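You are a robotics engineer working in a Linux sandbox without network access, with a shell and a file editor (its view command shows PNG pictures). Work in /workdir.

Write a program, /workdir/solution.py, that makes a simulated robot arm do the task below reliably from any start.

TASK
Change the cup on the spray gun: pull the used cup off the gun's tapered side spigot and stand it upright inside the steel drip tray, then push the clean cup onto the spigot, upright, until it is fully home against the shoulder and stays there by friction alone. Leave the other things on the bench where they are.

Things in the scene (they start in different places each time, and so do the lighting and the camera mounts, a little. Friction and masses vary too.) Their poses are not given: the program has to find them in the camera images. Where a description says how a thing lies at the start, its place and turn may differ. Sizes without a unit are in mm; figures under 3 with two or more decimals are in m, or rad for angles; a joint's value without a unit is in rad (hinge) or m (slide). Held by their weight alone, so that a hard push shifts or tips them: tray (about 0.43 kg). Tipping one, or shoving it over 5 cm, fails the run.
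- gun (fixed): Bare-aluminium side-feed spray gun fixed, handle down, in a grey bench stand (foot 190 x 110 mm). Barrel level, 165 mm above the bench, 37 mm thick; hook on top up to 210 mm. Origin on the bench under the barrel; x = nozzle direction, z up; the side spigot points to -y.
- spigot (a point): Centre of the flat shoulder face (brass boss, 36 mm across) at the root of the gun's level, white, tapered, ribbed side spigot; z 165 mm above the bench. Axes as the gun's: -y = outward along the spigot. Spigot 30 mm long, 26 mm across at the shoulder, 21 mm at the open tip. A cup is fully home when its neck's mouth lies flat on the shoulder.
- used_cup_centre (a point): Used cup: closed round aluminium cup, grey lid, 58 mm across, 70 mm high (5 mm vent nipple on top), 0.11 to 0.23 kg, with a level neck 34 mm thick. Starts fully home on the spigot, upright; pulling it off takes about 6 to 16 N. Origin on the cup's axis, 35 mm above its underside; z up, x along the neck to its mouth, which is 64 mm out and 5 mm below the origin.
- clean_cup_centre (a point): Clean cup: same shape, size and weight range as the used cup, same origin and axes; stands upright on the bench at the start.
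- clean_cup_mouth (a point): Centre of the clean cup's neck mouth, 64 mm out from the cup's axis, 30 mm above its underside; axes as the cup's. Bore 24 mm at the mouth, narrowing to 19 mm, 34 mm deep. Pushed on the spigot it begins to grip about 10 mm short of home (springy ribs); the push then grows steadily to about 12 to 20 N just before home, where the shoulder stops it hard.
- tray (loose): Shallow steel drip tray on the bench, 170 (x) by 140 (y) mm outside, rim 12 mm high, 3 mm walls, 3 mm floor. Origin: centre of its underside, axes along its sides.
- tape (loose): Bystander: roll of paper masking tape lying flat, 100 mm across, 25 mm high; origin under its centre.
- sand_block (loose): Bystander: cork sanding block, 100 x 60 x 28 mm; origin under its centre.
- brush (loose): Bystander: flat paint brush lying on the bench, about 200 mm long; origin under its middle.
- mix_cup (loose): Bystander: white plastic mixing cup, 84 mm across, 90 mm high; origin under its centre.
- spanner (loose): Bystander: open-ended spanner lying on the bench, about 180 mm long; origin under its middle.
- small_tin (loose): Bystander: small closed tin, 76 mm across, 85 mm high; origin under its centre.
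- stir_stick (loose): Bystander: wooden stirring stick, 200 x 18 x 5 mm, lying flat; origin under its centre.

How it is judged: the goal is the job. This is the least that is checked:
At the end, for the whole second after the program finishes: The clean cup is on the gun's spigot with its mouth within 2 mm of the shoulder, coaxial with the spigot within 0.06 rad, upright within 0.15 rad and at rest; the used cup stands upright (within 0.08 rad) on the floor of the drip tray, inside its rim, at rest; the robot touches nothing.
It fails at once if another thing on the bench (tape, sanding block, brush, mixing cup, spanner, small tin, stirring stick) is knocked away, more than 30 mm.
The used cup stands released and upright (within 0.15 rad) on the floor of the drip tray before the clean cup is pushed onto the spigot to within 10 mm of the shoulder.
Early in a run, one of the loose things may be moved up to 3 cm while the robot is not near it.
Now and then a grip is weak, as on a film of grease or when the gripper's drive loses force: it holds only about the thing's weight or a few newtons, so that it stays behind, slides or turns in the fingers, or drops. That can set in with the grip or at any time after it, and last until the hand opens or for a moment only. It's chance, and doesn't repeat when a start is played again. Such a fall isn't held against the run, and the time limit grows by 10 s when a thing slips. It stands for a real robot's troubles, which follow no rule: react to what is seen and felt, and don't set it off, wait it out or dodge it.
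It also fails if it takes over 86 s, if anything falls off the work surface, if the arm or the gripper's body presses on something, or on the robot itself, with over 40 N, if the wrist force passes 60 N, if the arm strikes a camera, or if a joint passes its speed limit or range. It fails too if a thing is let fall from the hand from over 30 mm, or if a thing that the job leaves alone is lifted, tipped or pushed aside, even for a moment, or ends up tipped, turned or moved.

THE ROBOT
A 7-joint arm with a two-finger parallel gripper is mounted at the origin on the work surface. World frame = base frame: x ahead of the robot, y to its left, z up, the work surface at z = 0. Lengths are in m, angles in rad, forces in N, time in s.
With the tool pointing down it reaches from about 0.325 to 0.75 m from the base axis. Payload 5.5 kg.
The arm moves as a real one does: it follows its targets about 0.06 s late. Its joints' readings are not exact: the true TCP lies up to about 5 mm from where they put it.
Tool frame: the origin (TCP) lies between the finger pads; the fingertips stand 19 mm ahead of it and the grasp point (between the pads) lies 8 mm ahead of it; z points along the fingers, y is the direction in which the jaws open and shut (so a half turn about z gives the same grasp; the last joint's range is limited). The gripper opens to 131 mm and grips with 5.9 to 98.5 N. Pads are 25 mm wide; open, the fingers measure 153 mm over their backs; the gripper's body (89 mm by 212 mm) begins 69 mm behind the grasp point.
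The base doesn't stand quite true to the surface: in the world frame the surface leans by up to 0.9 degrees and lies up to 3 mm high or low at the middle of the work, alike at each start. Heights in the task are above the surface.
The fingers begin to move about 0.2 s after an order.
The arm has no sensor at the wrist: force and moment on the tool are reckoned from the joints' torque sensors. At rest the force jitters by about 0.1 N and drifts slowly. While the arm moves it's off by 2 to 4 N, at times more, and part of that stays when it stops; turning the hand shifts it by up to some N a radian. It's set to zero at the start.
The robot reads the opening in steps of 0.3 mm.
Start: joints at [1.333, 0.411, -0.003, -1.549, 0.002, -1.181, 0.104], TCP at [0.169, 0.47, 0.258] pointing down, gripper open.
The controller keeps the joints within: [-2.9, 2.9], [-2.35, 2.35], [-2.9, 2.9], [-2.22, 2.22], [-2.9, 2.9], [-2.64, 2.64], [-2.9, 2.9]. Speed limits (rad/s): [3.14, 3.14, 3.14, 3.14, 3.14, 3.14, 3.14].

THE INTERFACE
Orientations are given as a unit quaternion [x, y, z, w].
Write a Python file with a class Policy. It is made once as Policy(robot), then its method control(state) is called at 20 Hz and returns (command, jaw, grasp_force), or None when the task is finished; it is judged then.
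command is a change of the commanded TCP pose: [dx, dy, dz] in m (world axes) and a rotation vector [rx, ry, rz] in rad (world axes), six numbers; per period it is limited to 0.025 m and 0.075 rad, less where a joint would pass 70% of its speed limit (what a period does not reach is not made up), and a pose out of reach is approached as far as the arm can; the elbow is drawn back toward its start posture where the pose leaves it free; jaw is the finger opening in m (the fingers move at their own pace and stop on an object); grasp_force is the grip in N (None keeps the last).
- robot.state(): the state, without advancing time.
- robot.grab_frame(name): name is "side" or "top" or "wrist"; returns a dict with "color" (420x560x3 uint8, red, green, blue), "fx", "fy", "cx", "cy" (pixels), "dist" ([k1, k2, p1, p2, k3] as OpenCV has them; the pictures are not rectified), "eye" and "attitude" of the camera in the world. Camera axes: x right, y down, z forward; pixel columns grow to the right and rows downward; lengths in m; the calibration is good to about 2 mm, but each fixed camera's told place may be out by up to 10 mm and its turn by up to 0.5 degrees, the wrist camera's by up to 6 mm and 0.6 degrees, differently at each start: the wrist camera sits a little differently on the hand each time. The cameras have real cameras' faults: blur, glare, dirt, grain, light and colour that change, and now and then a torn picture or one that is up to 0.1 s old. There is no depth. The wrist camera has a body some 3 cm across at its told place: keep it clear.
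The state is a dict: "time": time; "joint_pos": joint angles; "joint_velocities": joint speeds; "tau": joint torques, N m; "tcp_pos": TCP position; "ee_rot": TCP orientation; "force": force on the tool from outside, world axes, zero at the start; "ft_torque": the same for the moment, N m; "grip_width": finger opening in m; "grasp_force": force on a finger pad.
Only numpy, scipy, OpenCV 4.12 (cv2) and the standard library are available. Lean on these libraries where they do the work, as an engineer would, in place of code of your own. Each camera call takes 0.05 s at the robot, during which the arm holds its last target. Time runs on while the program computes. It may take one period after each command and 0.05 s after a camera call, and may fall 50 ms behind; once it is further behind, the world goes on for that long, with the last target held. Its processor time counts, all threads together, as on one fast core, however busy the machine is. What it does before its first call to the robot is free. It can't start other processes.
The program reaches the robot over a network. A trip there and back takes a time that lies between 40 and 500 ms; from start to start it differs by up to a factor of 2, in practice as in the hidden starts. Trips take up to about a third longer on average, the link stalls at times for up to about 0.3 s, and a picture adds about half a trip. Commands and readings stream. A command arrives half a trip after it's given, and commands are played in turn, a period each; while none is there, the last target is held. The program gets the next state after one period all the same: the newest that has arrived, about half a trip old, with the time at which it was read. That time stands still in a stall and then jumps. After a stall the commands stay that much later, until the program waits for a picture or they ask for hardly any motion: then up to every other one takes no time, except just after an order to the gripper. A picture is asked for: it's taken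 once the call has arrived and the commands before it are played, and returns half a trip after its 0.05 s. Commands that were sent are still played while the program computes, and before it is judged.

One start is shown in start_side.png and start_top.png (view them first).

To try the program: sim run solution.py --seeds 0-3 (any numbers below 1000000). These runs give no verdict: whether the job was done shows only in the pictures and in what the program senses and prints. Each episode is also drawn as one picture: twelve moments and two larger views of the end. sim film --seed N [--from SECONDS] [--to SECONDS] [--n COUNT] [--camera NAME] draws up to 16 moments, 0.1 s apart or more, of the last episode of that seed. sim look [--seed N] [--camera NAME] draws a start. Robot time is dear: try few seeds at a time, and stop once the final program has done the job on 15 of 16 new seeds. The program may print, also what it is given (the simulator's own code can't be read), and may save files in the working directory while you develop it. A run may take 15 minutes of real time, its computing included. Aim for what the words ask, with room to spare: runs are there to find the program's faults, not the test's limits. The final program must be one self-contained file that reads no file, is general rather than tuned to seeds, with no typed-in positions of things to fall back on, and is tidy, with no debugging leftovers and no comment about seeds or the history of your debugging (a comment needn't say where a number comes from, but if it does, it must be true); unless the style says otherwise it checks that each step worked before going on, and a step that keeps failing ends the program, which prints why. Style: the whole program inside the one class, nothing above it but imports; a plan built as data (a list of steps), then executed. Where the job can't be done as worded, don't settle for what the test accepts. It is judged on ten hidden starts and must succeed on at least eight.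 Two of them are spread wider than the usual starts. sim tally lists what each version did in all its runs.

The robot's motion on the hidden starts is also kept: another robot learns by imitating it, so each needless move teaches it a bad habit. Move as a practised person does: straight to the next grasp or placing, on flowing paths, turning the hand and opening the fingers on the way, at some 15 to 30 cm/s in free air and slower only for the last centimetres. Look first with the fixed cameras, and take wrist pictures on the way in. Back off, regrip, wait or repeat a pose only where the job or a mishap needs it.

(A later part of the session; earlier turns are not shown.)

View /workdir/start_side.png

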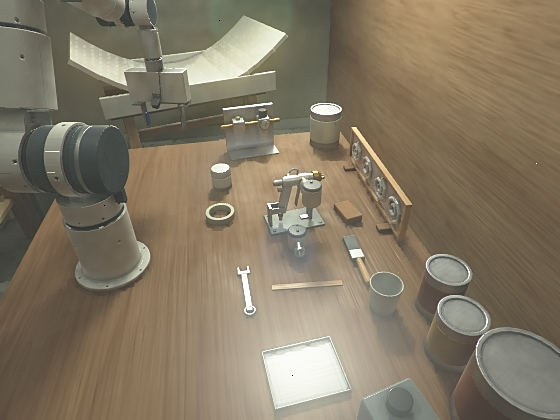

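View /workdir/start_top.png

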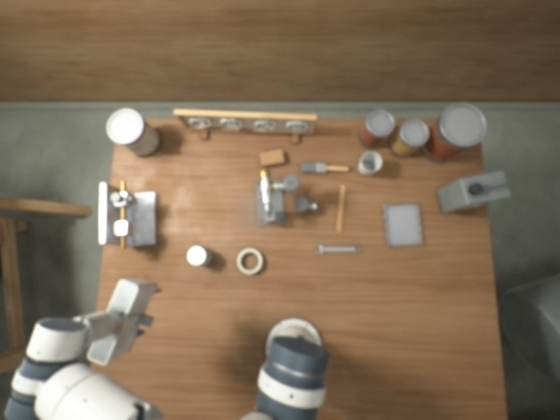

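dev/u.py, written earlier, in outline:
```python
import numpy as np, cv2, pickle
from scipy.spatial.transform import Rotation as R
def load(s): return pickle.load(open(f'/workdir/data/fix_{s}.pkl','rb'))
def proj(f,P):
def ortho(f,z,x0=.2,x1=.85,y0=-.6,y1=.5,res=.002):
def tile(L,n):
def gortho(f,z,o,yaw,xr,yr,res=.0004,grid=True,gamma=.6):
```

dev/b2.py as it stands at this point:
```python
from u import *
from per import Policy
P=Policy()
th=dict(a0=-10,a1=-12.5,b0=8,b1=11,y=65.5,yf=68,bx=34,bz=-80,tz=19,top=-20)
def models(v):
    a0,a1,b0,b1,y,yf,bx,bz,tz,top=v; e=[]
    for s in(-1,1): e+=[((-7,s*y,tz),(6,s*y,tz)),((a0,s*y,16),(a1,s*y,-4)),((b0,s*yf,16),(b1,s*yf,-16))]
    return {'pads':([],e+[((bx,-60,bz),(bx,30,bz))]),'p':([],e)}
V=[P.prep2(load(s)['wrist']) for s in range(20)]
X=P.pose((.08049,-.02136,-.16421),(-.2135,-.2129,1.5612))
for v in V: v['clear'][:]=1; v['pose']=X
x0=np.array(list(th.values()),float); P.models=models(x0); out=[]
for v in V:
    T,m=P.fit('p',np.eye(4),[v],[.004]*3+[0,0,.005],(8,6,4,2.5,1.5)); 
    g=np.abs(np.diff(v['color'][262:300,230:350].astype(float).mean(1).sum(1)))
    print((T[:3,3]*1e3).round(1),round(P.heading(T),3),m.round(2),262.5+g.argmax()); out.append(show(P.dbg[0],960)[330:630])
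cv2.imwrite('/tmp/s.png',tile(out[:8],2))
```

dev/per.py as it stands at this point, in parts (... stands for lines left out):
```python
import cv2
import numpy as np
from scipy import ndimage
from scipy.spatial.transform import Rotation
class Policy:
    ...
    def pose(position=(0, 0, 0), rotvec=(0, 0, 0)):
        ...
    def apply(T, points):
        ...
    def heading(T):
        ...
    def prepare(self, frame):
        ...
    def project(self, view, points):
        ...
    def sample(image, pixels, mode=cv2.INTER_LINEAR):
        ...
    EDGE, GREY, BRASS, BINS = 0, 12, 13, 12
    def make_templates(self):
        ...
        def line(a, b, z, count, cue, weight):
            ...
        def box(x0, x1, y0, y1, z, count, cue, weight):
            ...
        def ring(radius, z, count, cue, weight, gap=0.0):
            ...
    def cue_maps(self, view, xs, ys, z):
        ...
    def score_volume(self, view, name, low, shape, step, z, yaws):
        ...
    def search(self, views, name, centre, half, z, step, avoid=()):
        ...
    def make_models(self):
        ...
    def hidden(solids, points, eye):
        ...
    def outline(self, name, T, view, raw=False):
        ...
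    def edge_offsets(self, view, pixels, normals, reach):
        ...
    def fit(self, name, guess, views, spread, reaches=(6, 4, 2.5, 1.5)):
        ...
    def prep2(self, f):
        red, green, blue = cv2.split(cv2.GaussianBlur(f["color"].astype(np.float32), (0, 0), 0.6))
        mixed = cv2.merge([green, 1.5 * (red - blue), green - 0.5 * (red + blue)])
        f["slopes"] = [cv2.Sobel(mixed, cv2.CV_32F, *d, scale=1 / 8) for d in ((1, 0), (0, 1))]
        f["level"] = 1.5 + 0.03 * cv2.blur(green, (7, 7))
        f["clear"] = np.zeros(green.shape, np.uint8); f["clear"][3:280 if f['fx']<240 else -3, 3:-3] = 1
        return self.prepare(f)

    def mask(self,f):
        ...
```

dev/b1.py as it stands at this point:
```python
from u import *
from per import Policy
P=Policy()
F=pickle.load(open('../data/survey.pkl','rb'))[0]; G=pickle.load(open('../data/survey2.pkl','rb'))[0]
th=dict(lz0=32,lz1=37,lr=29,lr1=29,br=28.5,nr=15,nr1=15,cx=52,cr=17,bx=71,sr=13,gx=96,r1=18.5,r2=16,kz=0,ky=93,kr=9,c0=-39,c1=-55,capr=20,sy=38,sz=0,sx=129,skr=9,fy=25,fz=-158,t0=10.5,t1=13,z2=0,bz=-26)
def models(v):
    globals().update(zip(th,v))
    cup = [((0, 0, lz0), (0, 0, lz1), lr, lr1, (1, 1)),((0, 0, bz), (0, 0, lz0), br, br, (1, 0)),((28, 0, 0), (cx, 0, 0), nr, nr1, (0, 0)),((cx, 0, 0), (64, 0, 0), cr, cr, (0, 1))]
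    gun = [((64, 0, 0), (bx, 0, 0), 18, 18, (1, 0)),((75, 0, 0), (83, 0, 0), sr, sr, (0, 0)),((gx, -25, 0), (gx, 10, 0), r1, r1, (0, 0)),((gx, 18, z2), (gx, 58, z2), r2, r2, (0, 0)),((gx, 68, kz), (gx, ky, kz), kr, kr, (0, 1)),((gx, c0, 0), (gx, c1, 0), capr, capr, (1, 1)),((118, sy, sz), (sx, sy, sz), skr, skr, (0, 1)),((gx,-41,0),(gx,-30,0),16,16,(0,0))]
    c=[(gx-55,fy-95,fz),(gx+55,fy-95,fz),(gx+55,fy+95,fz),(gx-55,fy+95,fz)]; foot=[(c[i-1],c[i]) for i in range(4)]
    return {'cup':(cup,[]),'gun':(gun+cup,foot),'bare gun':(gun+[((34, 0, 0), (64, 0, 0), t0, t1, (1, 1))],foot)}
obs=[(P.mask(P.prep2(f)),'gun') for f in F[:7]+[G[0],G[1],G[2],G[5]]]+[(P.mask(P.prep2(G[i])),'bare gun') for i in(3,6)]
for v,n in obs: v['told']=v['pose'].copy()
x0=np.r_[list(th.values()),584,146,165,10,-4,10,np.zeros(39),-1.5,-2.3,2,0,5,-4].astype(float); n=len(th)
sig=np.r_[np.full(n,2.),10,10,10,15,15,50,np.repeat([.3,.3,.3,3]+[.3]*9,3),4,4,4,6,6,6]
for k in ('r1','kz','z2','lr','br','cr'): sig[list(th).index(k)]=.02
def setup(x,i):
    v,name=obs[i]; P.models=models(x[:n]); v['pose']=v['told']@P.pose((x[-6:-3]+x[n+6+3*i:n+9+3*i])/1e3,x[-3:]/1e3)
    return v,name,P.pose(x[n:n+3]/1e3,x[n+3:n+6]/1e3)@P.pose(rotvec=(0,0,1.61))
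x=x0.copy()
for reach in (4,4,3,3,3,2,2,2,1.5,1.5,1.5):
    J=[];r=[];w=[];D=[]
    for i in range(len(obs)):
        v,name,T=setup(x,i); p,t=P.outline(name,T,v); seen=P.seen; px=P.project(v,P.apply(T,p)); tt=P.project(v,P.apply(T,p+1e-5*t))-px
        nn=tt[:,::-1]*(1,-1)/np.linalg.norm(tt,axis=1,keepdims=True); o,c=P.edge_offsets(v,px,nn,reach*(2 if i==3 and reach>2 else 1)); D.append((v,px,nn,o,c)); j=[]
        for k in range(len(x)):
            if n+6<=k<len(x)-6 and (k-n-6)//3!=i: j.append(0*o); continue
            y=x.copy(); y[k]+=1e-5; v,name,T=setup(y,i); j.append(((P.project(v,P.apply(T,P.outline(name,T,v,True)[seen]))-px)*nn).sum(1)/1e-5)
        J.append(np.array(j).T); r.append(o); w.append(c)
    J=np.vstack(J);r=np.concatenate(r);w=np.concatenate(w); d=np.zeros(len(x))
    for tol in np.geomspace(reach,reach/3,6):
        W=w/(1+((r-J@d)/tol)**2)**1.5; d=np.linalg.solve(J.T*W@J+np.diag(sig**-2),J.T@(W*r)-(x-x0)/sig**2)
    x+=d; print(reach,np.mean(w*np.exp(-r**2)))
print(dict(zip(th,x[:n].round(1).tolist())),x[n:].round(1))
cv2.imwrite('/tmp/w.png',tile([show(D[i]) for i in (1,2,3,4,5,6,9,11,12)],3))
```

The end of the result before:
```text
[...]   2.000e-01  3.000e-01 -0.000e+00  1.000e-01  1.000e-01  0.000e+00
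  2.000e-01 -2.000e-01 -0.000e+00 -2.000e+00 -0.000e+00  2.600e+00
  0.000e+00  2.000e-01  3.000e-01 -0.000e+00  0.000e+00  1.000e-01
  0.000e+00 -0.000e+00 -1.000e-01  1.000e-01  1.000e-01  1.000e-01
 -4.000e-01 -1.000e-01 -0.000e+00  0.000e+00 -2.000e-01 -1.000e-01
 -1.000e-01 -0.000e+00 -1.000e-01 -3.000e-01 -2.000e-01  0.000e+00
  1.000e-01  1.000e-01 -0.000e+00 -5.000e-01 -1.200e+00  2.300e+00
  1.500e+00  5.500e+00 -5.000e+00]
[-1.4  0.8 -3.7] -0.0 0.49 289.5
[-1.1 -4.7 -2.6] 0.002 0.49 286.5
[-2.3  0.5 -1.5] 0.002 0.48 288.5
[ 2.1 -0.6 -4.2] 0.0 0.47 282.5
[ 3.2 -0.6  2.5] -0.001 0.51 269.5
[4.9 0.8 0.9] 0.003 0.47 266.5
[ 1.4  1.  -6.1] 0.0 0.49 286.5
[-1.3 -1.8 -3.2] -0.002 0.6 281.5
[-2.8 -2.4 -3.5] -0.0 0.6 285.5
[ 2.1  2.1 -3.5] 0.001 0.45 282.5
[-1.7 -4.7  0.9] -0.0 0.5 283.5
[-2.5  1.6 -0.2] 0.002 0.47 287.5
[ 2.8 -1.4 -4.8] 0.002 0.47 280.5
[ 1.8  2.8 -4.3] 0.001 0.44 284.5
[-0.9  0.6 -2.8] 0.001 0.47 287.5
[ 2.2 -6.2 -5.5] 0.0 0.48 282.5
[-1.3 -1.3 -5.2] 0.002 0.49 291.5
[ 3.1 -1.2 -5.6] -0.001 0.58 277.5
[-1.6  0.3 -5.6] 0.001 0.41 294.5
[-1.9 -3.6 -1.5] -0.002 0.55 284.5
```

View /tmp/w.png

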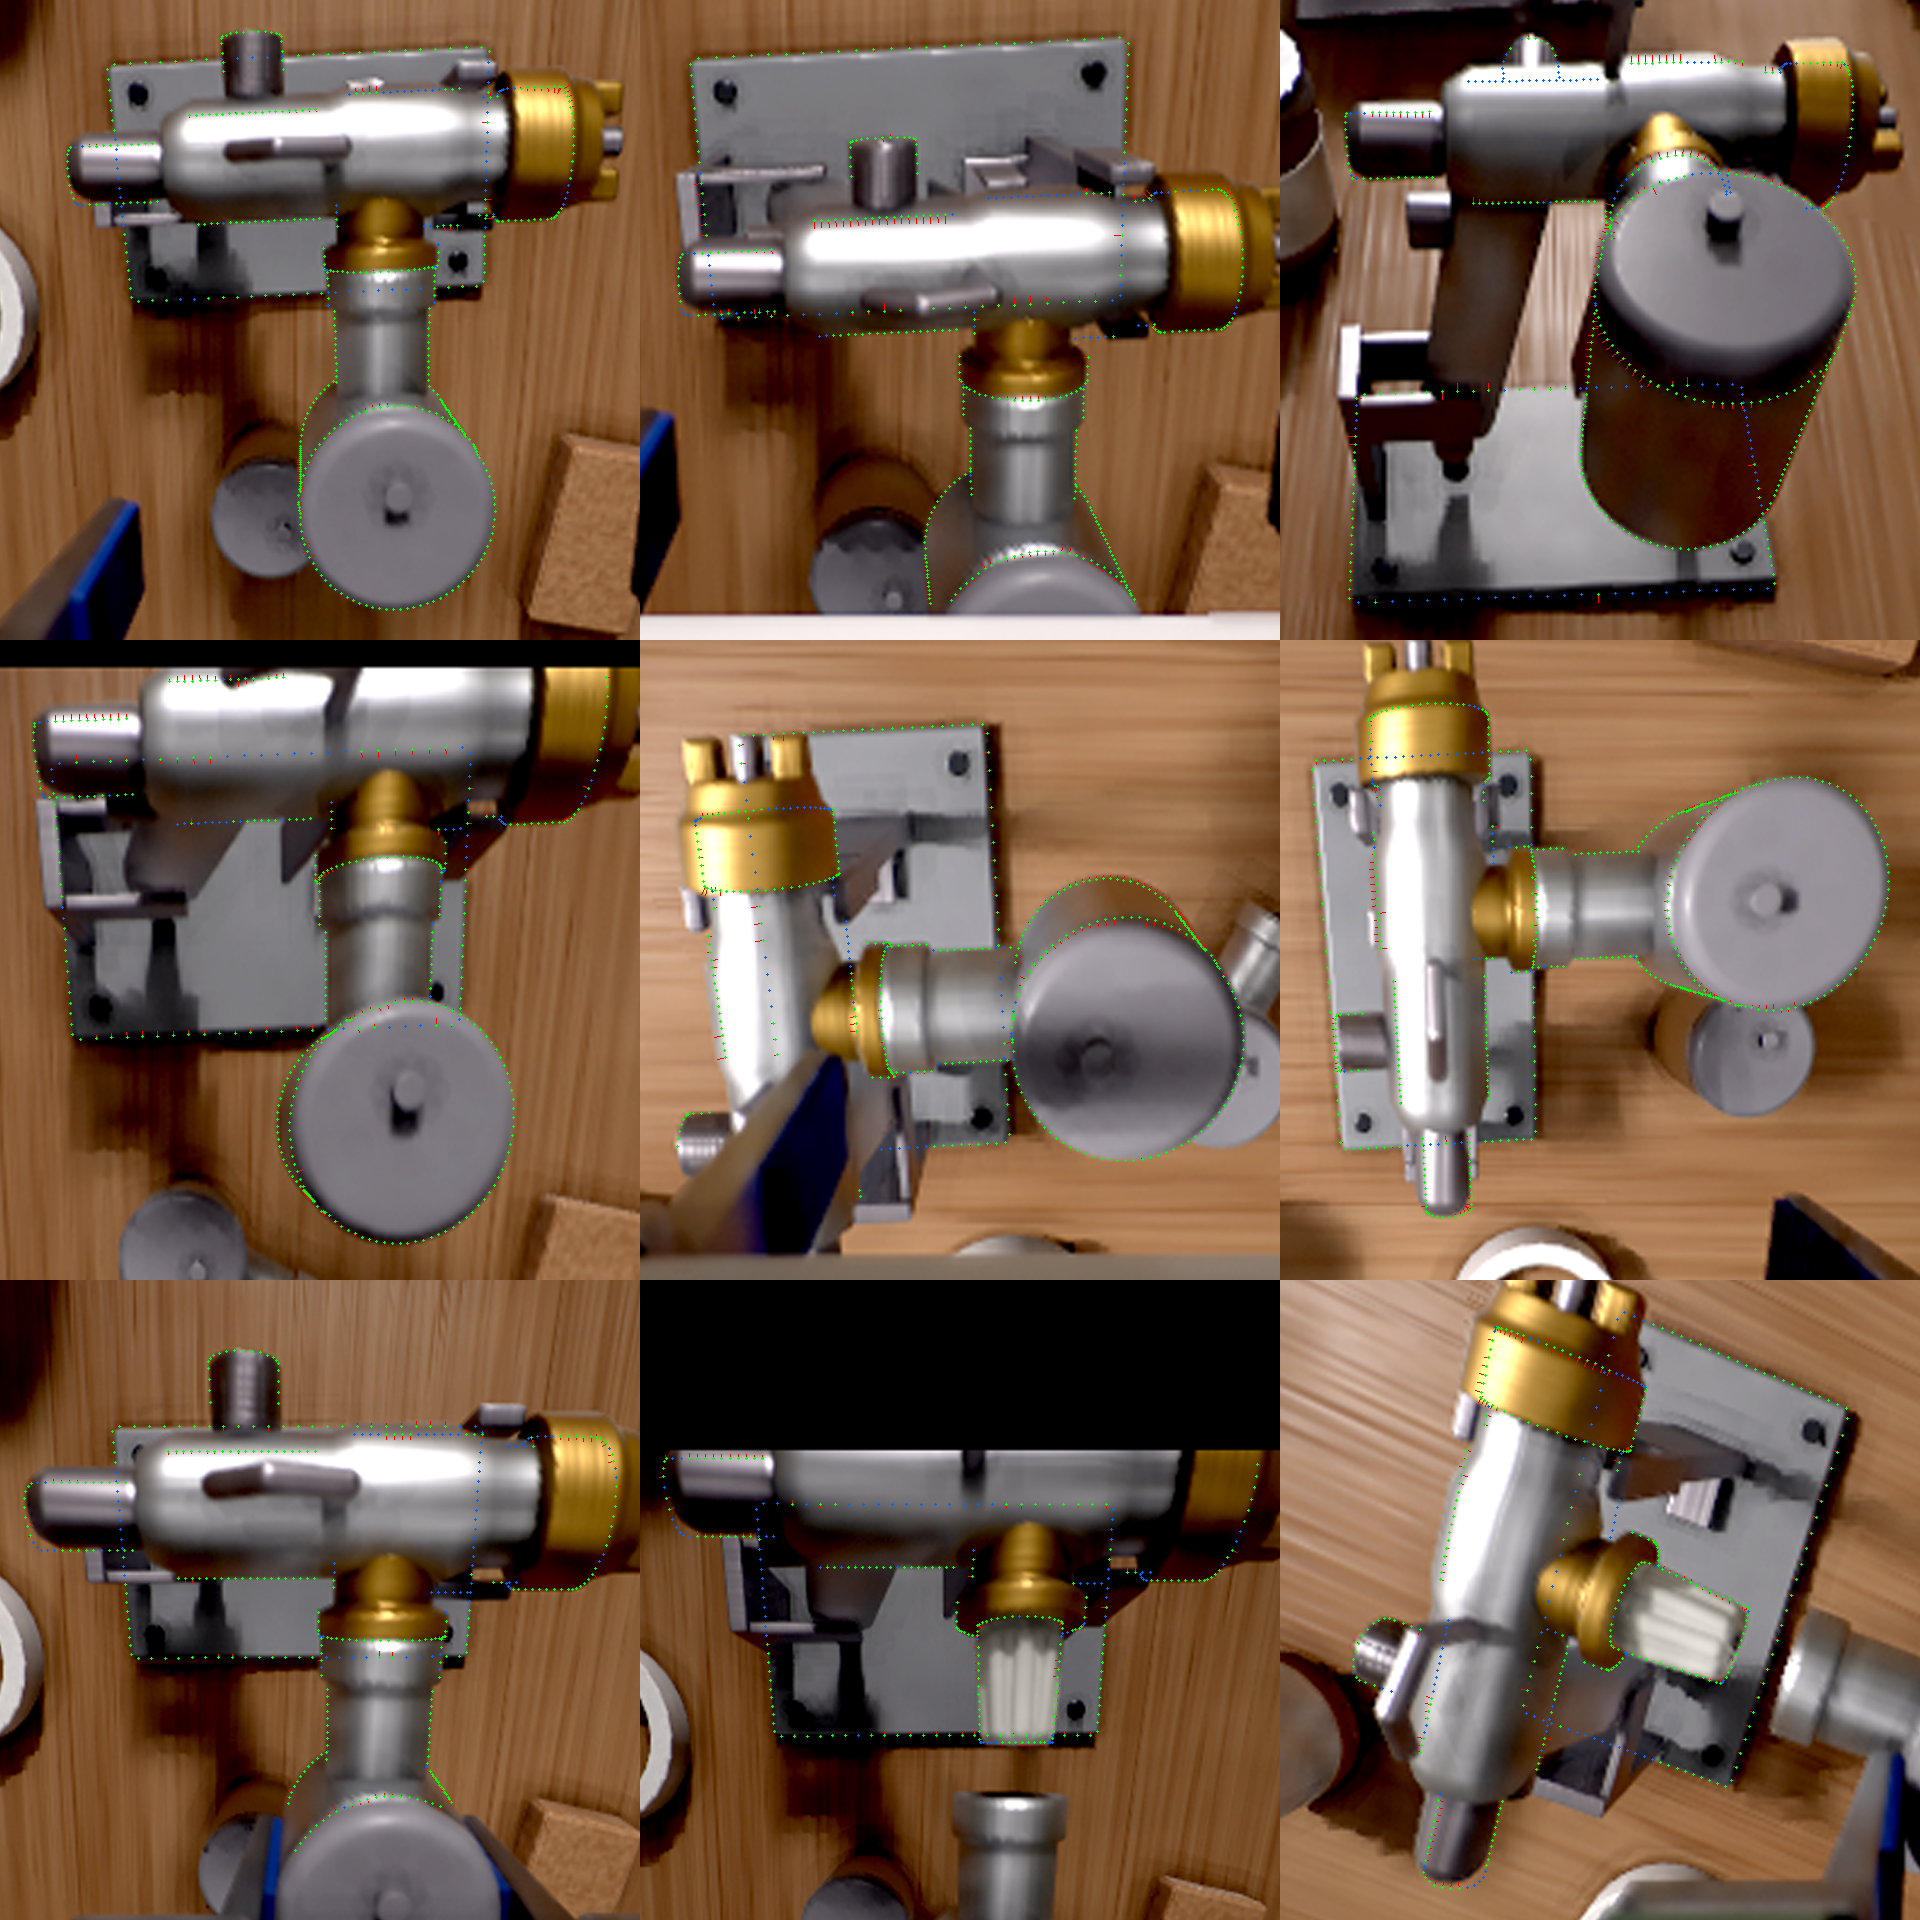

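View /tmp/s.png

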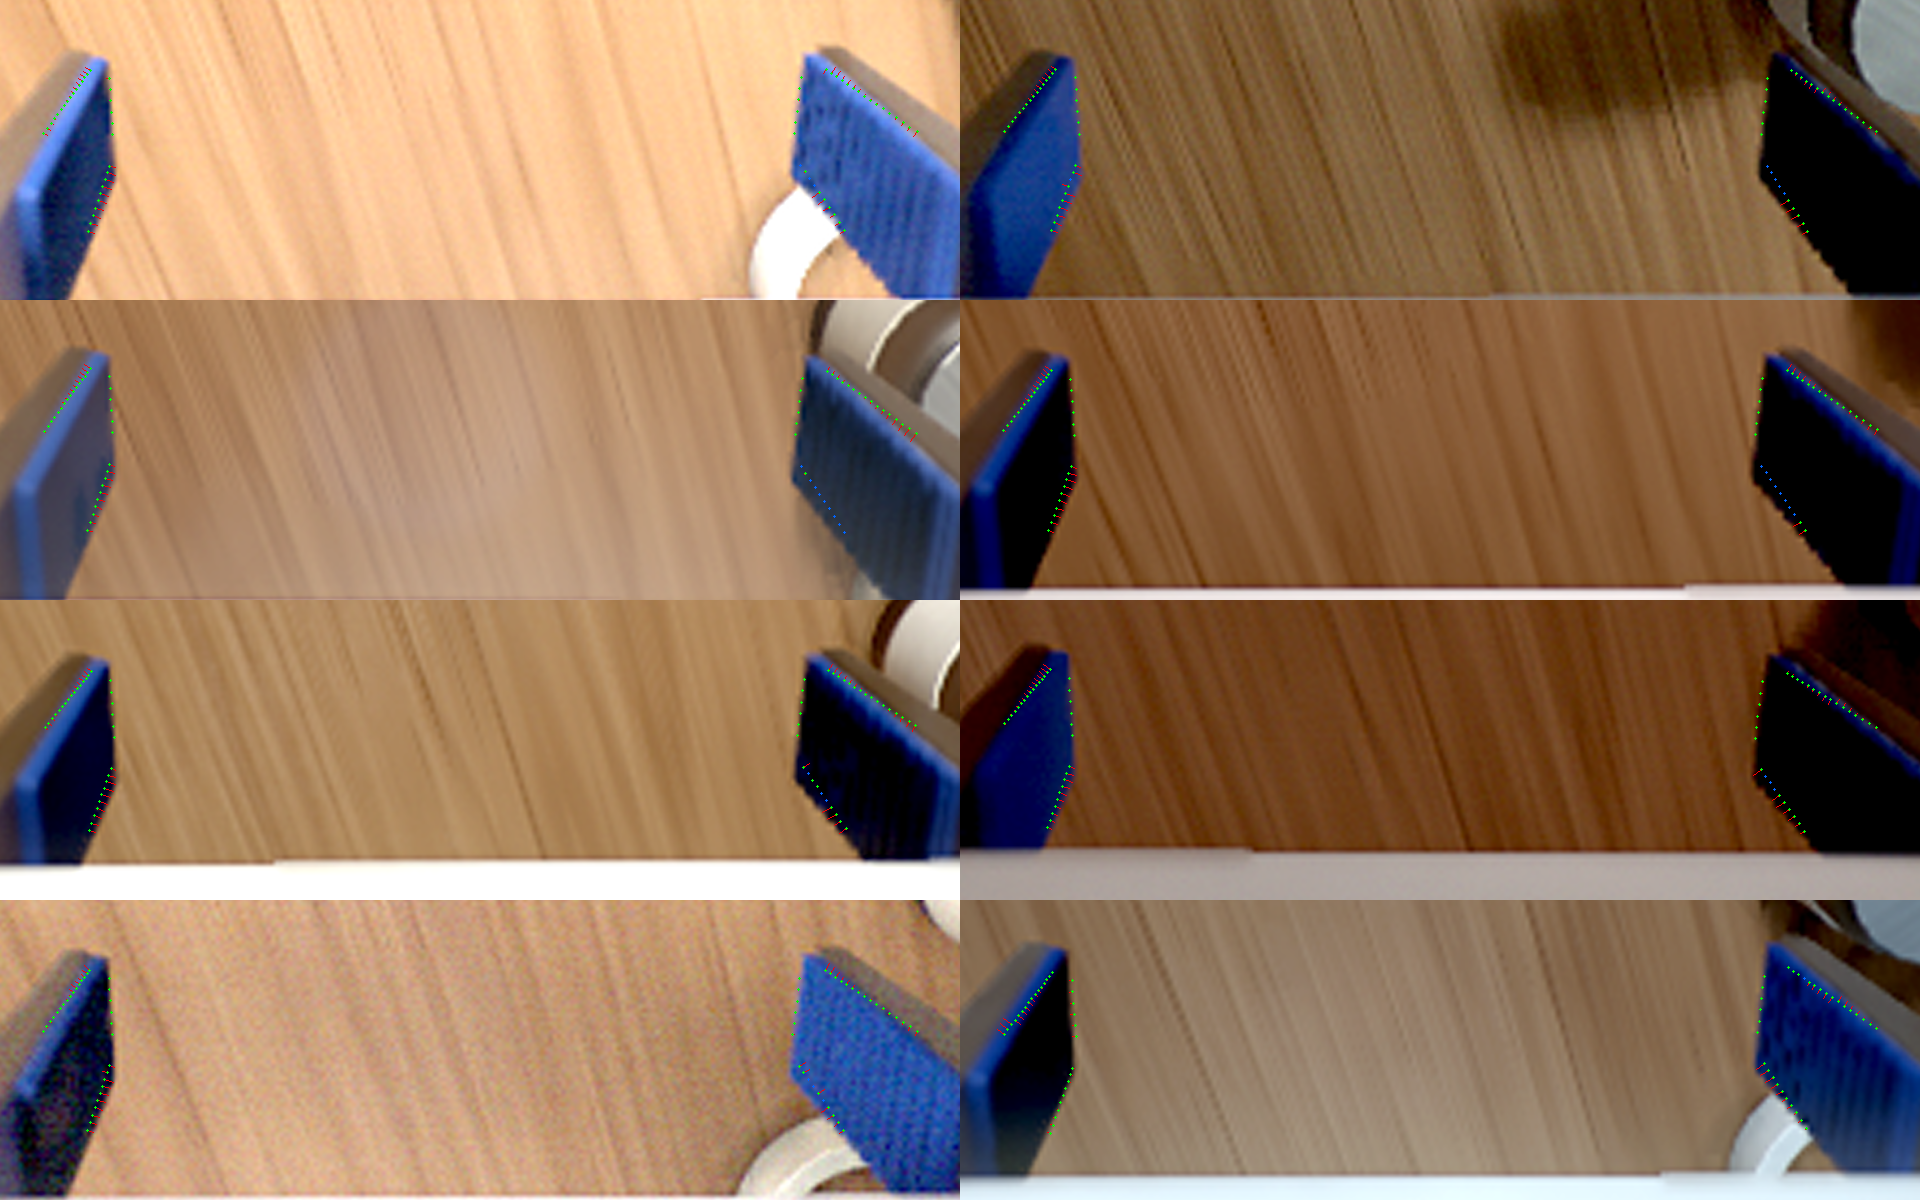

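```bash
cd /workdir/dev; python3 - <<'E'
t=open('per.py').read()
t=t.replace("""cv2.split(cv2.GaussianBlur(f["color"].astype(np.float32), (0, 0), 0.6))""","""cv2.split(cv2.GaussianBlur(np.log(f["color"].astype(np.float32)+20), (0, 0), 0.6))""").replace("[green, 1.5 * (red - blue), green","[0.3*green, (red - blue), green").replace("1.5 + 0.03 * cv2.blur(green, (7, 7))","green*0+.025")
open('per.py','w').write(t)
t=open('b1.py').read()
t=t.replace("gx=96,","gx=95,").replace("x[n:].round(1))","x[n:n+6].round(1).tolist(),x[-6:].round(1))").replace("584,146,165,10,-4,10,np.zeros(39),-1.5,-2.3,2,0,5,-4]","584.3,147.5,166,15,0,10,np.zeros(9),-2,0,2.6,np.zeros(27),-.5,-1.2,2.3,1,5,-5]")
open('b1.py','w').write(t)
E
python3 b1.py
cat > b2.py <<'E'
from u import *
from per import Policy
P=Policy()
th=dict(a0=10.5,a1=12.5,yf=68,yf1=68,yb=65.5,bx=34,bz=-95)
def models(v):
    a0,a1,yf,yf1,yb,bx,bz=v; e=[]; y=65.5
    for s in(-1,1): e+=[((-8,s*y,19),(8,s*y,19)),((-a0,s*y,16),(-(a0+(a1-a0)*.625),s*yb,-4)),((a0,s*yf,16),(a1,s*yf1,-16))]
    return {'pads':([],e+[((bx,-50,bz),(bx,20,bz))]),'p':([],e)}
V=[P.prep2(load(s)['wrist']) for s in range(20)]
X=P.pose((.08049,-.02136,-.16421),(-.2135,-.2129,1.5612))
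for v in V: v['clear'][:]=1; v['pose']=X
n=len(th); x0=np.r_[list(th.values()),np.zeros(120)]; P.models=models(x0[:n]); x=x0.copy(); rows=[]
for i,v in enumerate(V):
    T,m=P.fit('p',np.eye(4),[v],[.004]*3+[0,0,.005],(10,8,6,4,2.5,1.5)); x[n+6*i:n+6*i+3]=T[:3,3]*1e3
    rows.append(262.5+np.abs(np.diff(v['color'][262:300,230:350].astype(float).mean(1).sum(1))).argmax())
from scipy.optimize import least_squares
s=least_squares(lambda b:P.project(V[0],(x[n:].reshape(-1,6)[:,:3]+(b[0],0,b[1]))/1e3)[:,1]-rows,[34,-95]); print(s.x,s.fun.round(1)); x[n-2:n]=x0[n-2:n]=s.x
sig=np.r_[2,2,2,2,.01,10,10,np.tile([5,5,5,6,6,6],20)]
def setup(x,i):
    P.models=models(x[:n]); y=x[n+6*i:n+6*i+6]/1e3; return V[i],'pads',P.pose(y[:3],y[3:])
for reach in (3,3,2,2,1.5,1.5):
    J=[];r=[];w=[];D=[]
    for i in range(20):
        v,name,T=setup(x,i); p,t=P.outline(name,T,v); seen=P.seen; px=P.project(v,P.apply(T,p)); tt=P.project(v,P.apply(T,p+1e-5*t))-px
        nn=tt[:,::-1]*(1,-1)/np.linalg.norm(tt,axis=1,keepdims=True); o,c=P.edge_offsets(v,px,nn,reach); D.append((v,px,nn,o,c)); j=[]
        for k in range(len(x)):
            if k>=n and (k-n)//6!=i: j.append(0*o); continue
            y=x.copy(); y[k]+=1e-5; v,name,T=setup(y,i); j.append(((P.project(v,P.apply(T,P.outline(name,T,v,True)[seen]))-px)*nn).sum(1)/1e-5)
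        J.append(np.array(j).T); r.append(o); w.append(c)
    J=np.vstack(J);r=np.concatenate(r);w=np.concatenate(w); d=np.zeros(len(x))
    for tol in np.geomspace(reach,reach/3,6):
        W=w/(1+((r-J@d)/tol)**2)**1.5; d=np.linalg.solve(J.T*W@J+np.diag(sig**-2.),J.T@(W*r)-(x-x0)/sig**2)
    x+=d; print(reach,np.mean(w*np.exp(-r**2)))
np.set_printoptions(suppress=True)
print(dict(zip(th,x[:n].round(2).tolist()))); E=x[n:].reshape(-1,6); print(E.round(1),E.mean(0),E.std(0))
E
python3 b2.py
```

View /tmp/w.png

```text
4 0.40521264870013796
4 0.5329306456506802
3 0.5538109357244645
3 0.5554116421113154
3 0.5555849149290403
2 0.5615298909456815
2 0.5614228244545028
2 0.5613630382252968
1.5 0.5617159286657187
1.5 0.5614289556973038
1.5 0.5623318937288029
{'lz0': 29.5, 'lz1': 37.1, 'lr': 29.0, 'lr1': 28.7, 'br': 28.5, 'nr': 15.0, 'nr1': 15.0, 'cx': 52.0, 'cr': 17.0, 'bx': 71.0, 'sr': 13.5, 'gx': 95.7, 'r1': 18.5, 'r2': 17.0, 'kz': -0.0, 'ky': 92.6, 'kr': 9.3, 'c0': -37.3, 'c1': -52.6, 'capr': 19.7, 'sy': 37.2, 'sz': -0.2, 'sx': 127.5, 'skr': 8.6, 'fy': 24.6, 'fz': -159.8, 't0': 11.4, 't1': 11.7, 'z2': 0.0, 'bz': -26.6} [584.2, 147.2, 169.1, 6.6, -2.3, 8.0] [-0.7 -0.5  1.5  2.3  6.7 -5.4]
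[ 27.14993585 -77.07203354] [-0.1 -1.1  0.4  0.5  1.1 -0.1  0.2  1.3  2.  -1.2 -0.4  0.1 -0.5 -1.1
 -0.2  2.4  0.9 -0.4 -1.8 -2. ]
3 0.6215151347283188
3 0.9073668713672584
2 0.9176936456252829
2 0.9165693114762122
1.5 0.9166036845461297
1.5 0.9142200319366741
{'a0': 11.23, 'a1': 11.33, 'yf': 69.4, 'yf1': 69.28, 'yb': 65.5, 'bx': 28.73, 'bz': -78.22}
[[-4.2  0.9 -4.2  2.5 -1.3 -2.8]
 [-3.4 -4.6 -3.2  0.9  0.1 -2.3]
 [-5.6  0.3 -2.  -4.2 -0.6  5. ]
 [-0.9 -0.5 -4.8  0.7 -1.7 -0.4]
 [ 0.3 -0.5  1.9  1.9 -2.5 -3.2]
 [ 3.   0.8  0.4 -1.9  2.1  2.5]
 [-1.4  1.  -6.5  0.6 -0.  -0.7]
 [-1.5 -1.9 -3.6  0.4 -3.2 -0.6]
 [-5.2 -0.3  0.4 -1.7  0.7  3.4]
 [-1.   2.  -4.2 -1.2  3.3  0.6]
 [-4.4 -4.7  0.1  2.4 -1.5 -2.8]
 [-6.   1.5 -0.5 -3.7 -1.6  3.9]
 [ 0.6 -1.3 -5.3  0.9  3.1 -0.3]
 [-1.3  2.7 -5.  -1.7  3.   1.6]
 [-3.8  0.7 -3.4  0.1  0.1  0.5]
 [-1.  -6.4 -5.1  1.1 -5.1 -1.7]
 [-4.6 -1.4 -5.4 -2.6 -2.6  2.9]
 [ 2.2 -1.6 -6.1 -3.7  0.6  5.3]
 [-4.8  0.2 -6.  -1.2  2.5  2.1]
 [-2.6 -3.9 -2.7 -2.4  3.7  4.8]] [-2.27094494 -0.84717036 -3.26663521 -0.6418108  -0.04222583  0.89691981] [2.51706572 2.35999286 2.459353   2.02600103 2.38630257 2.69044127]
```

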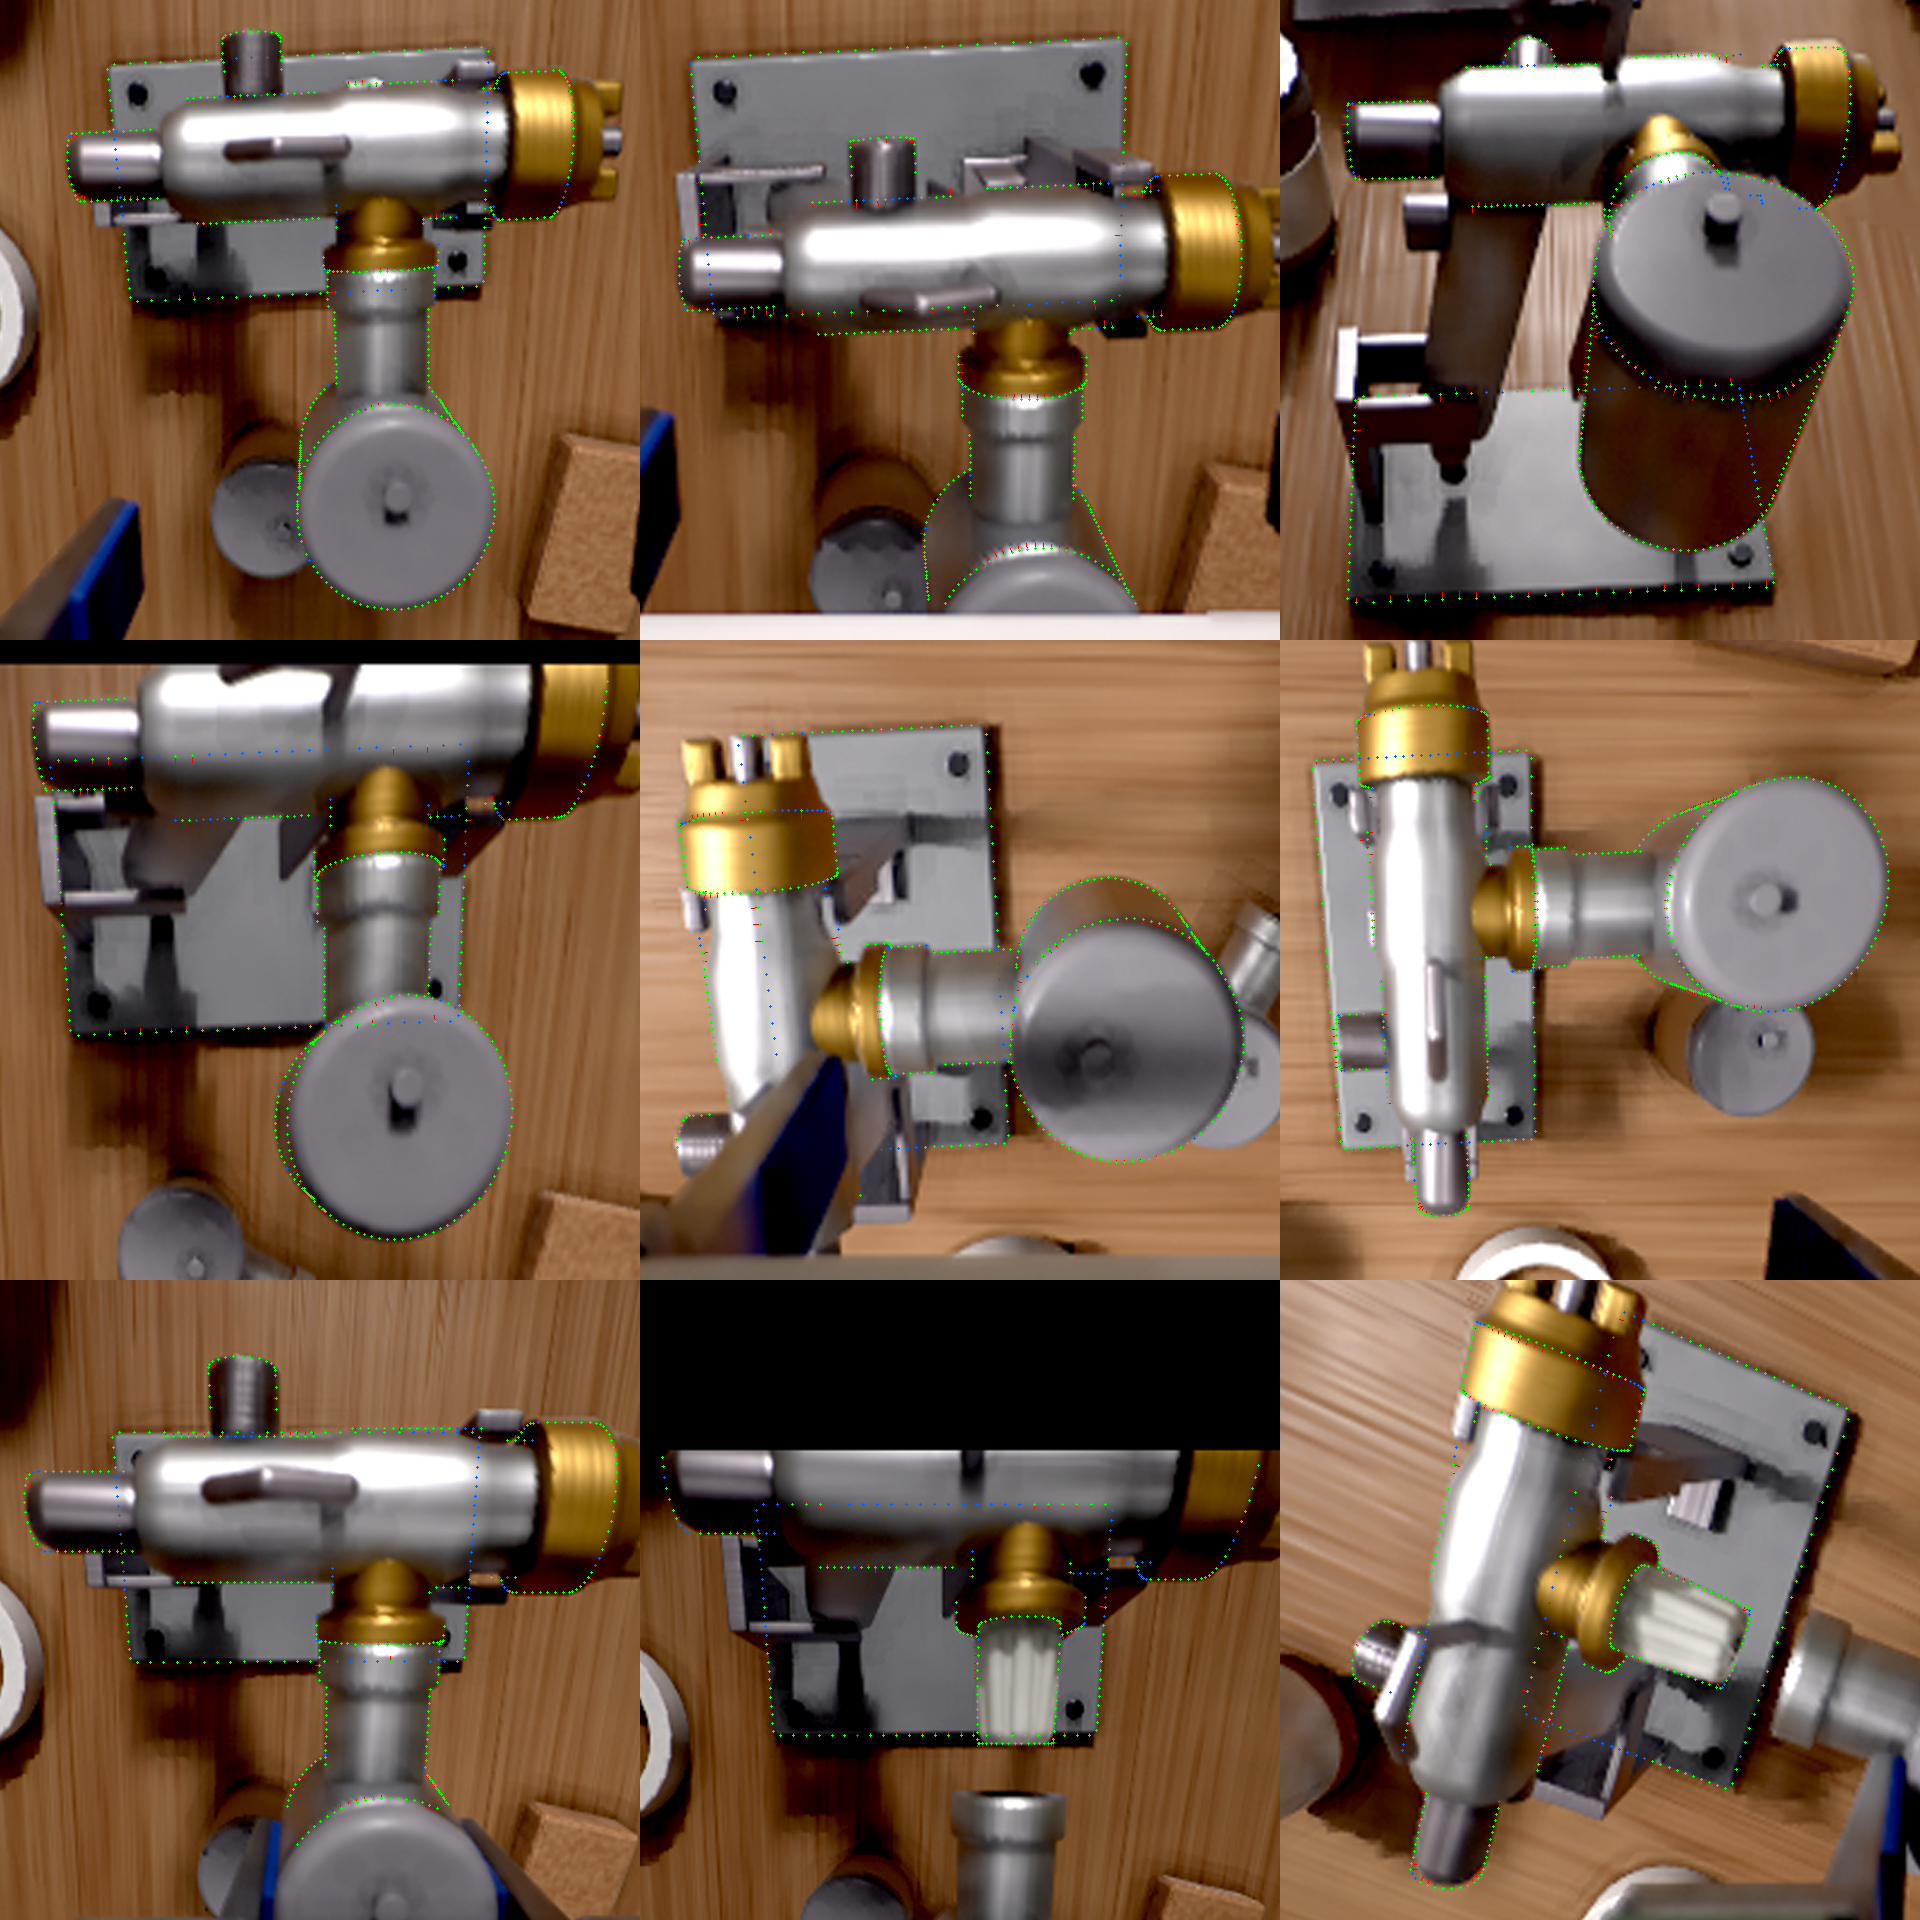

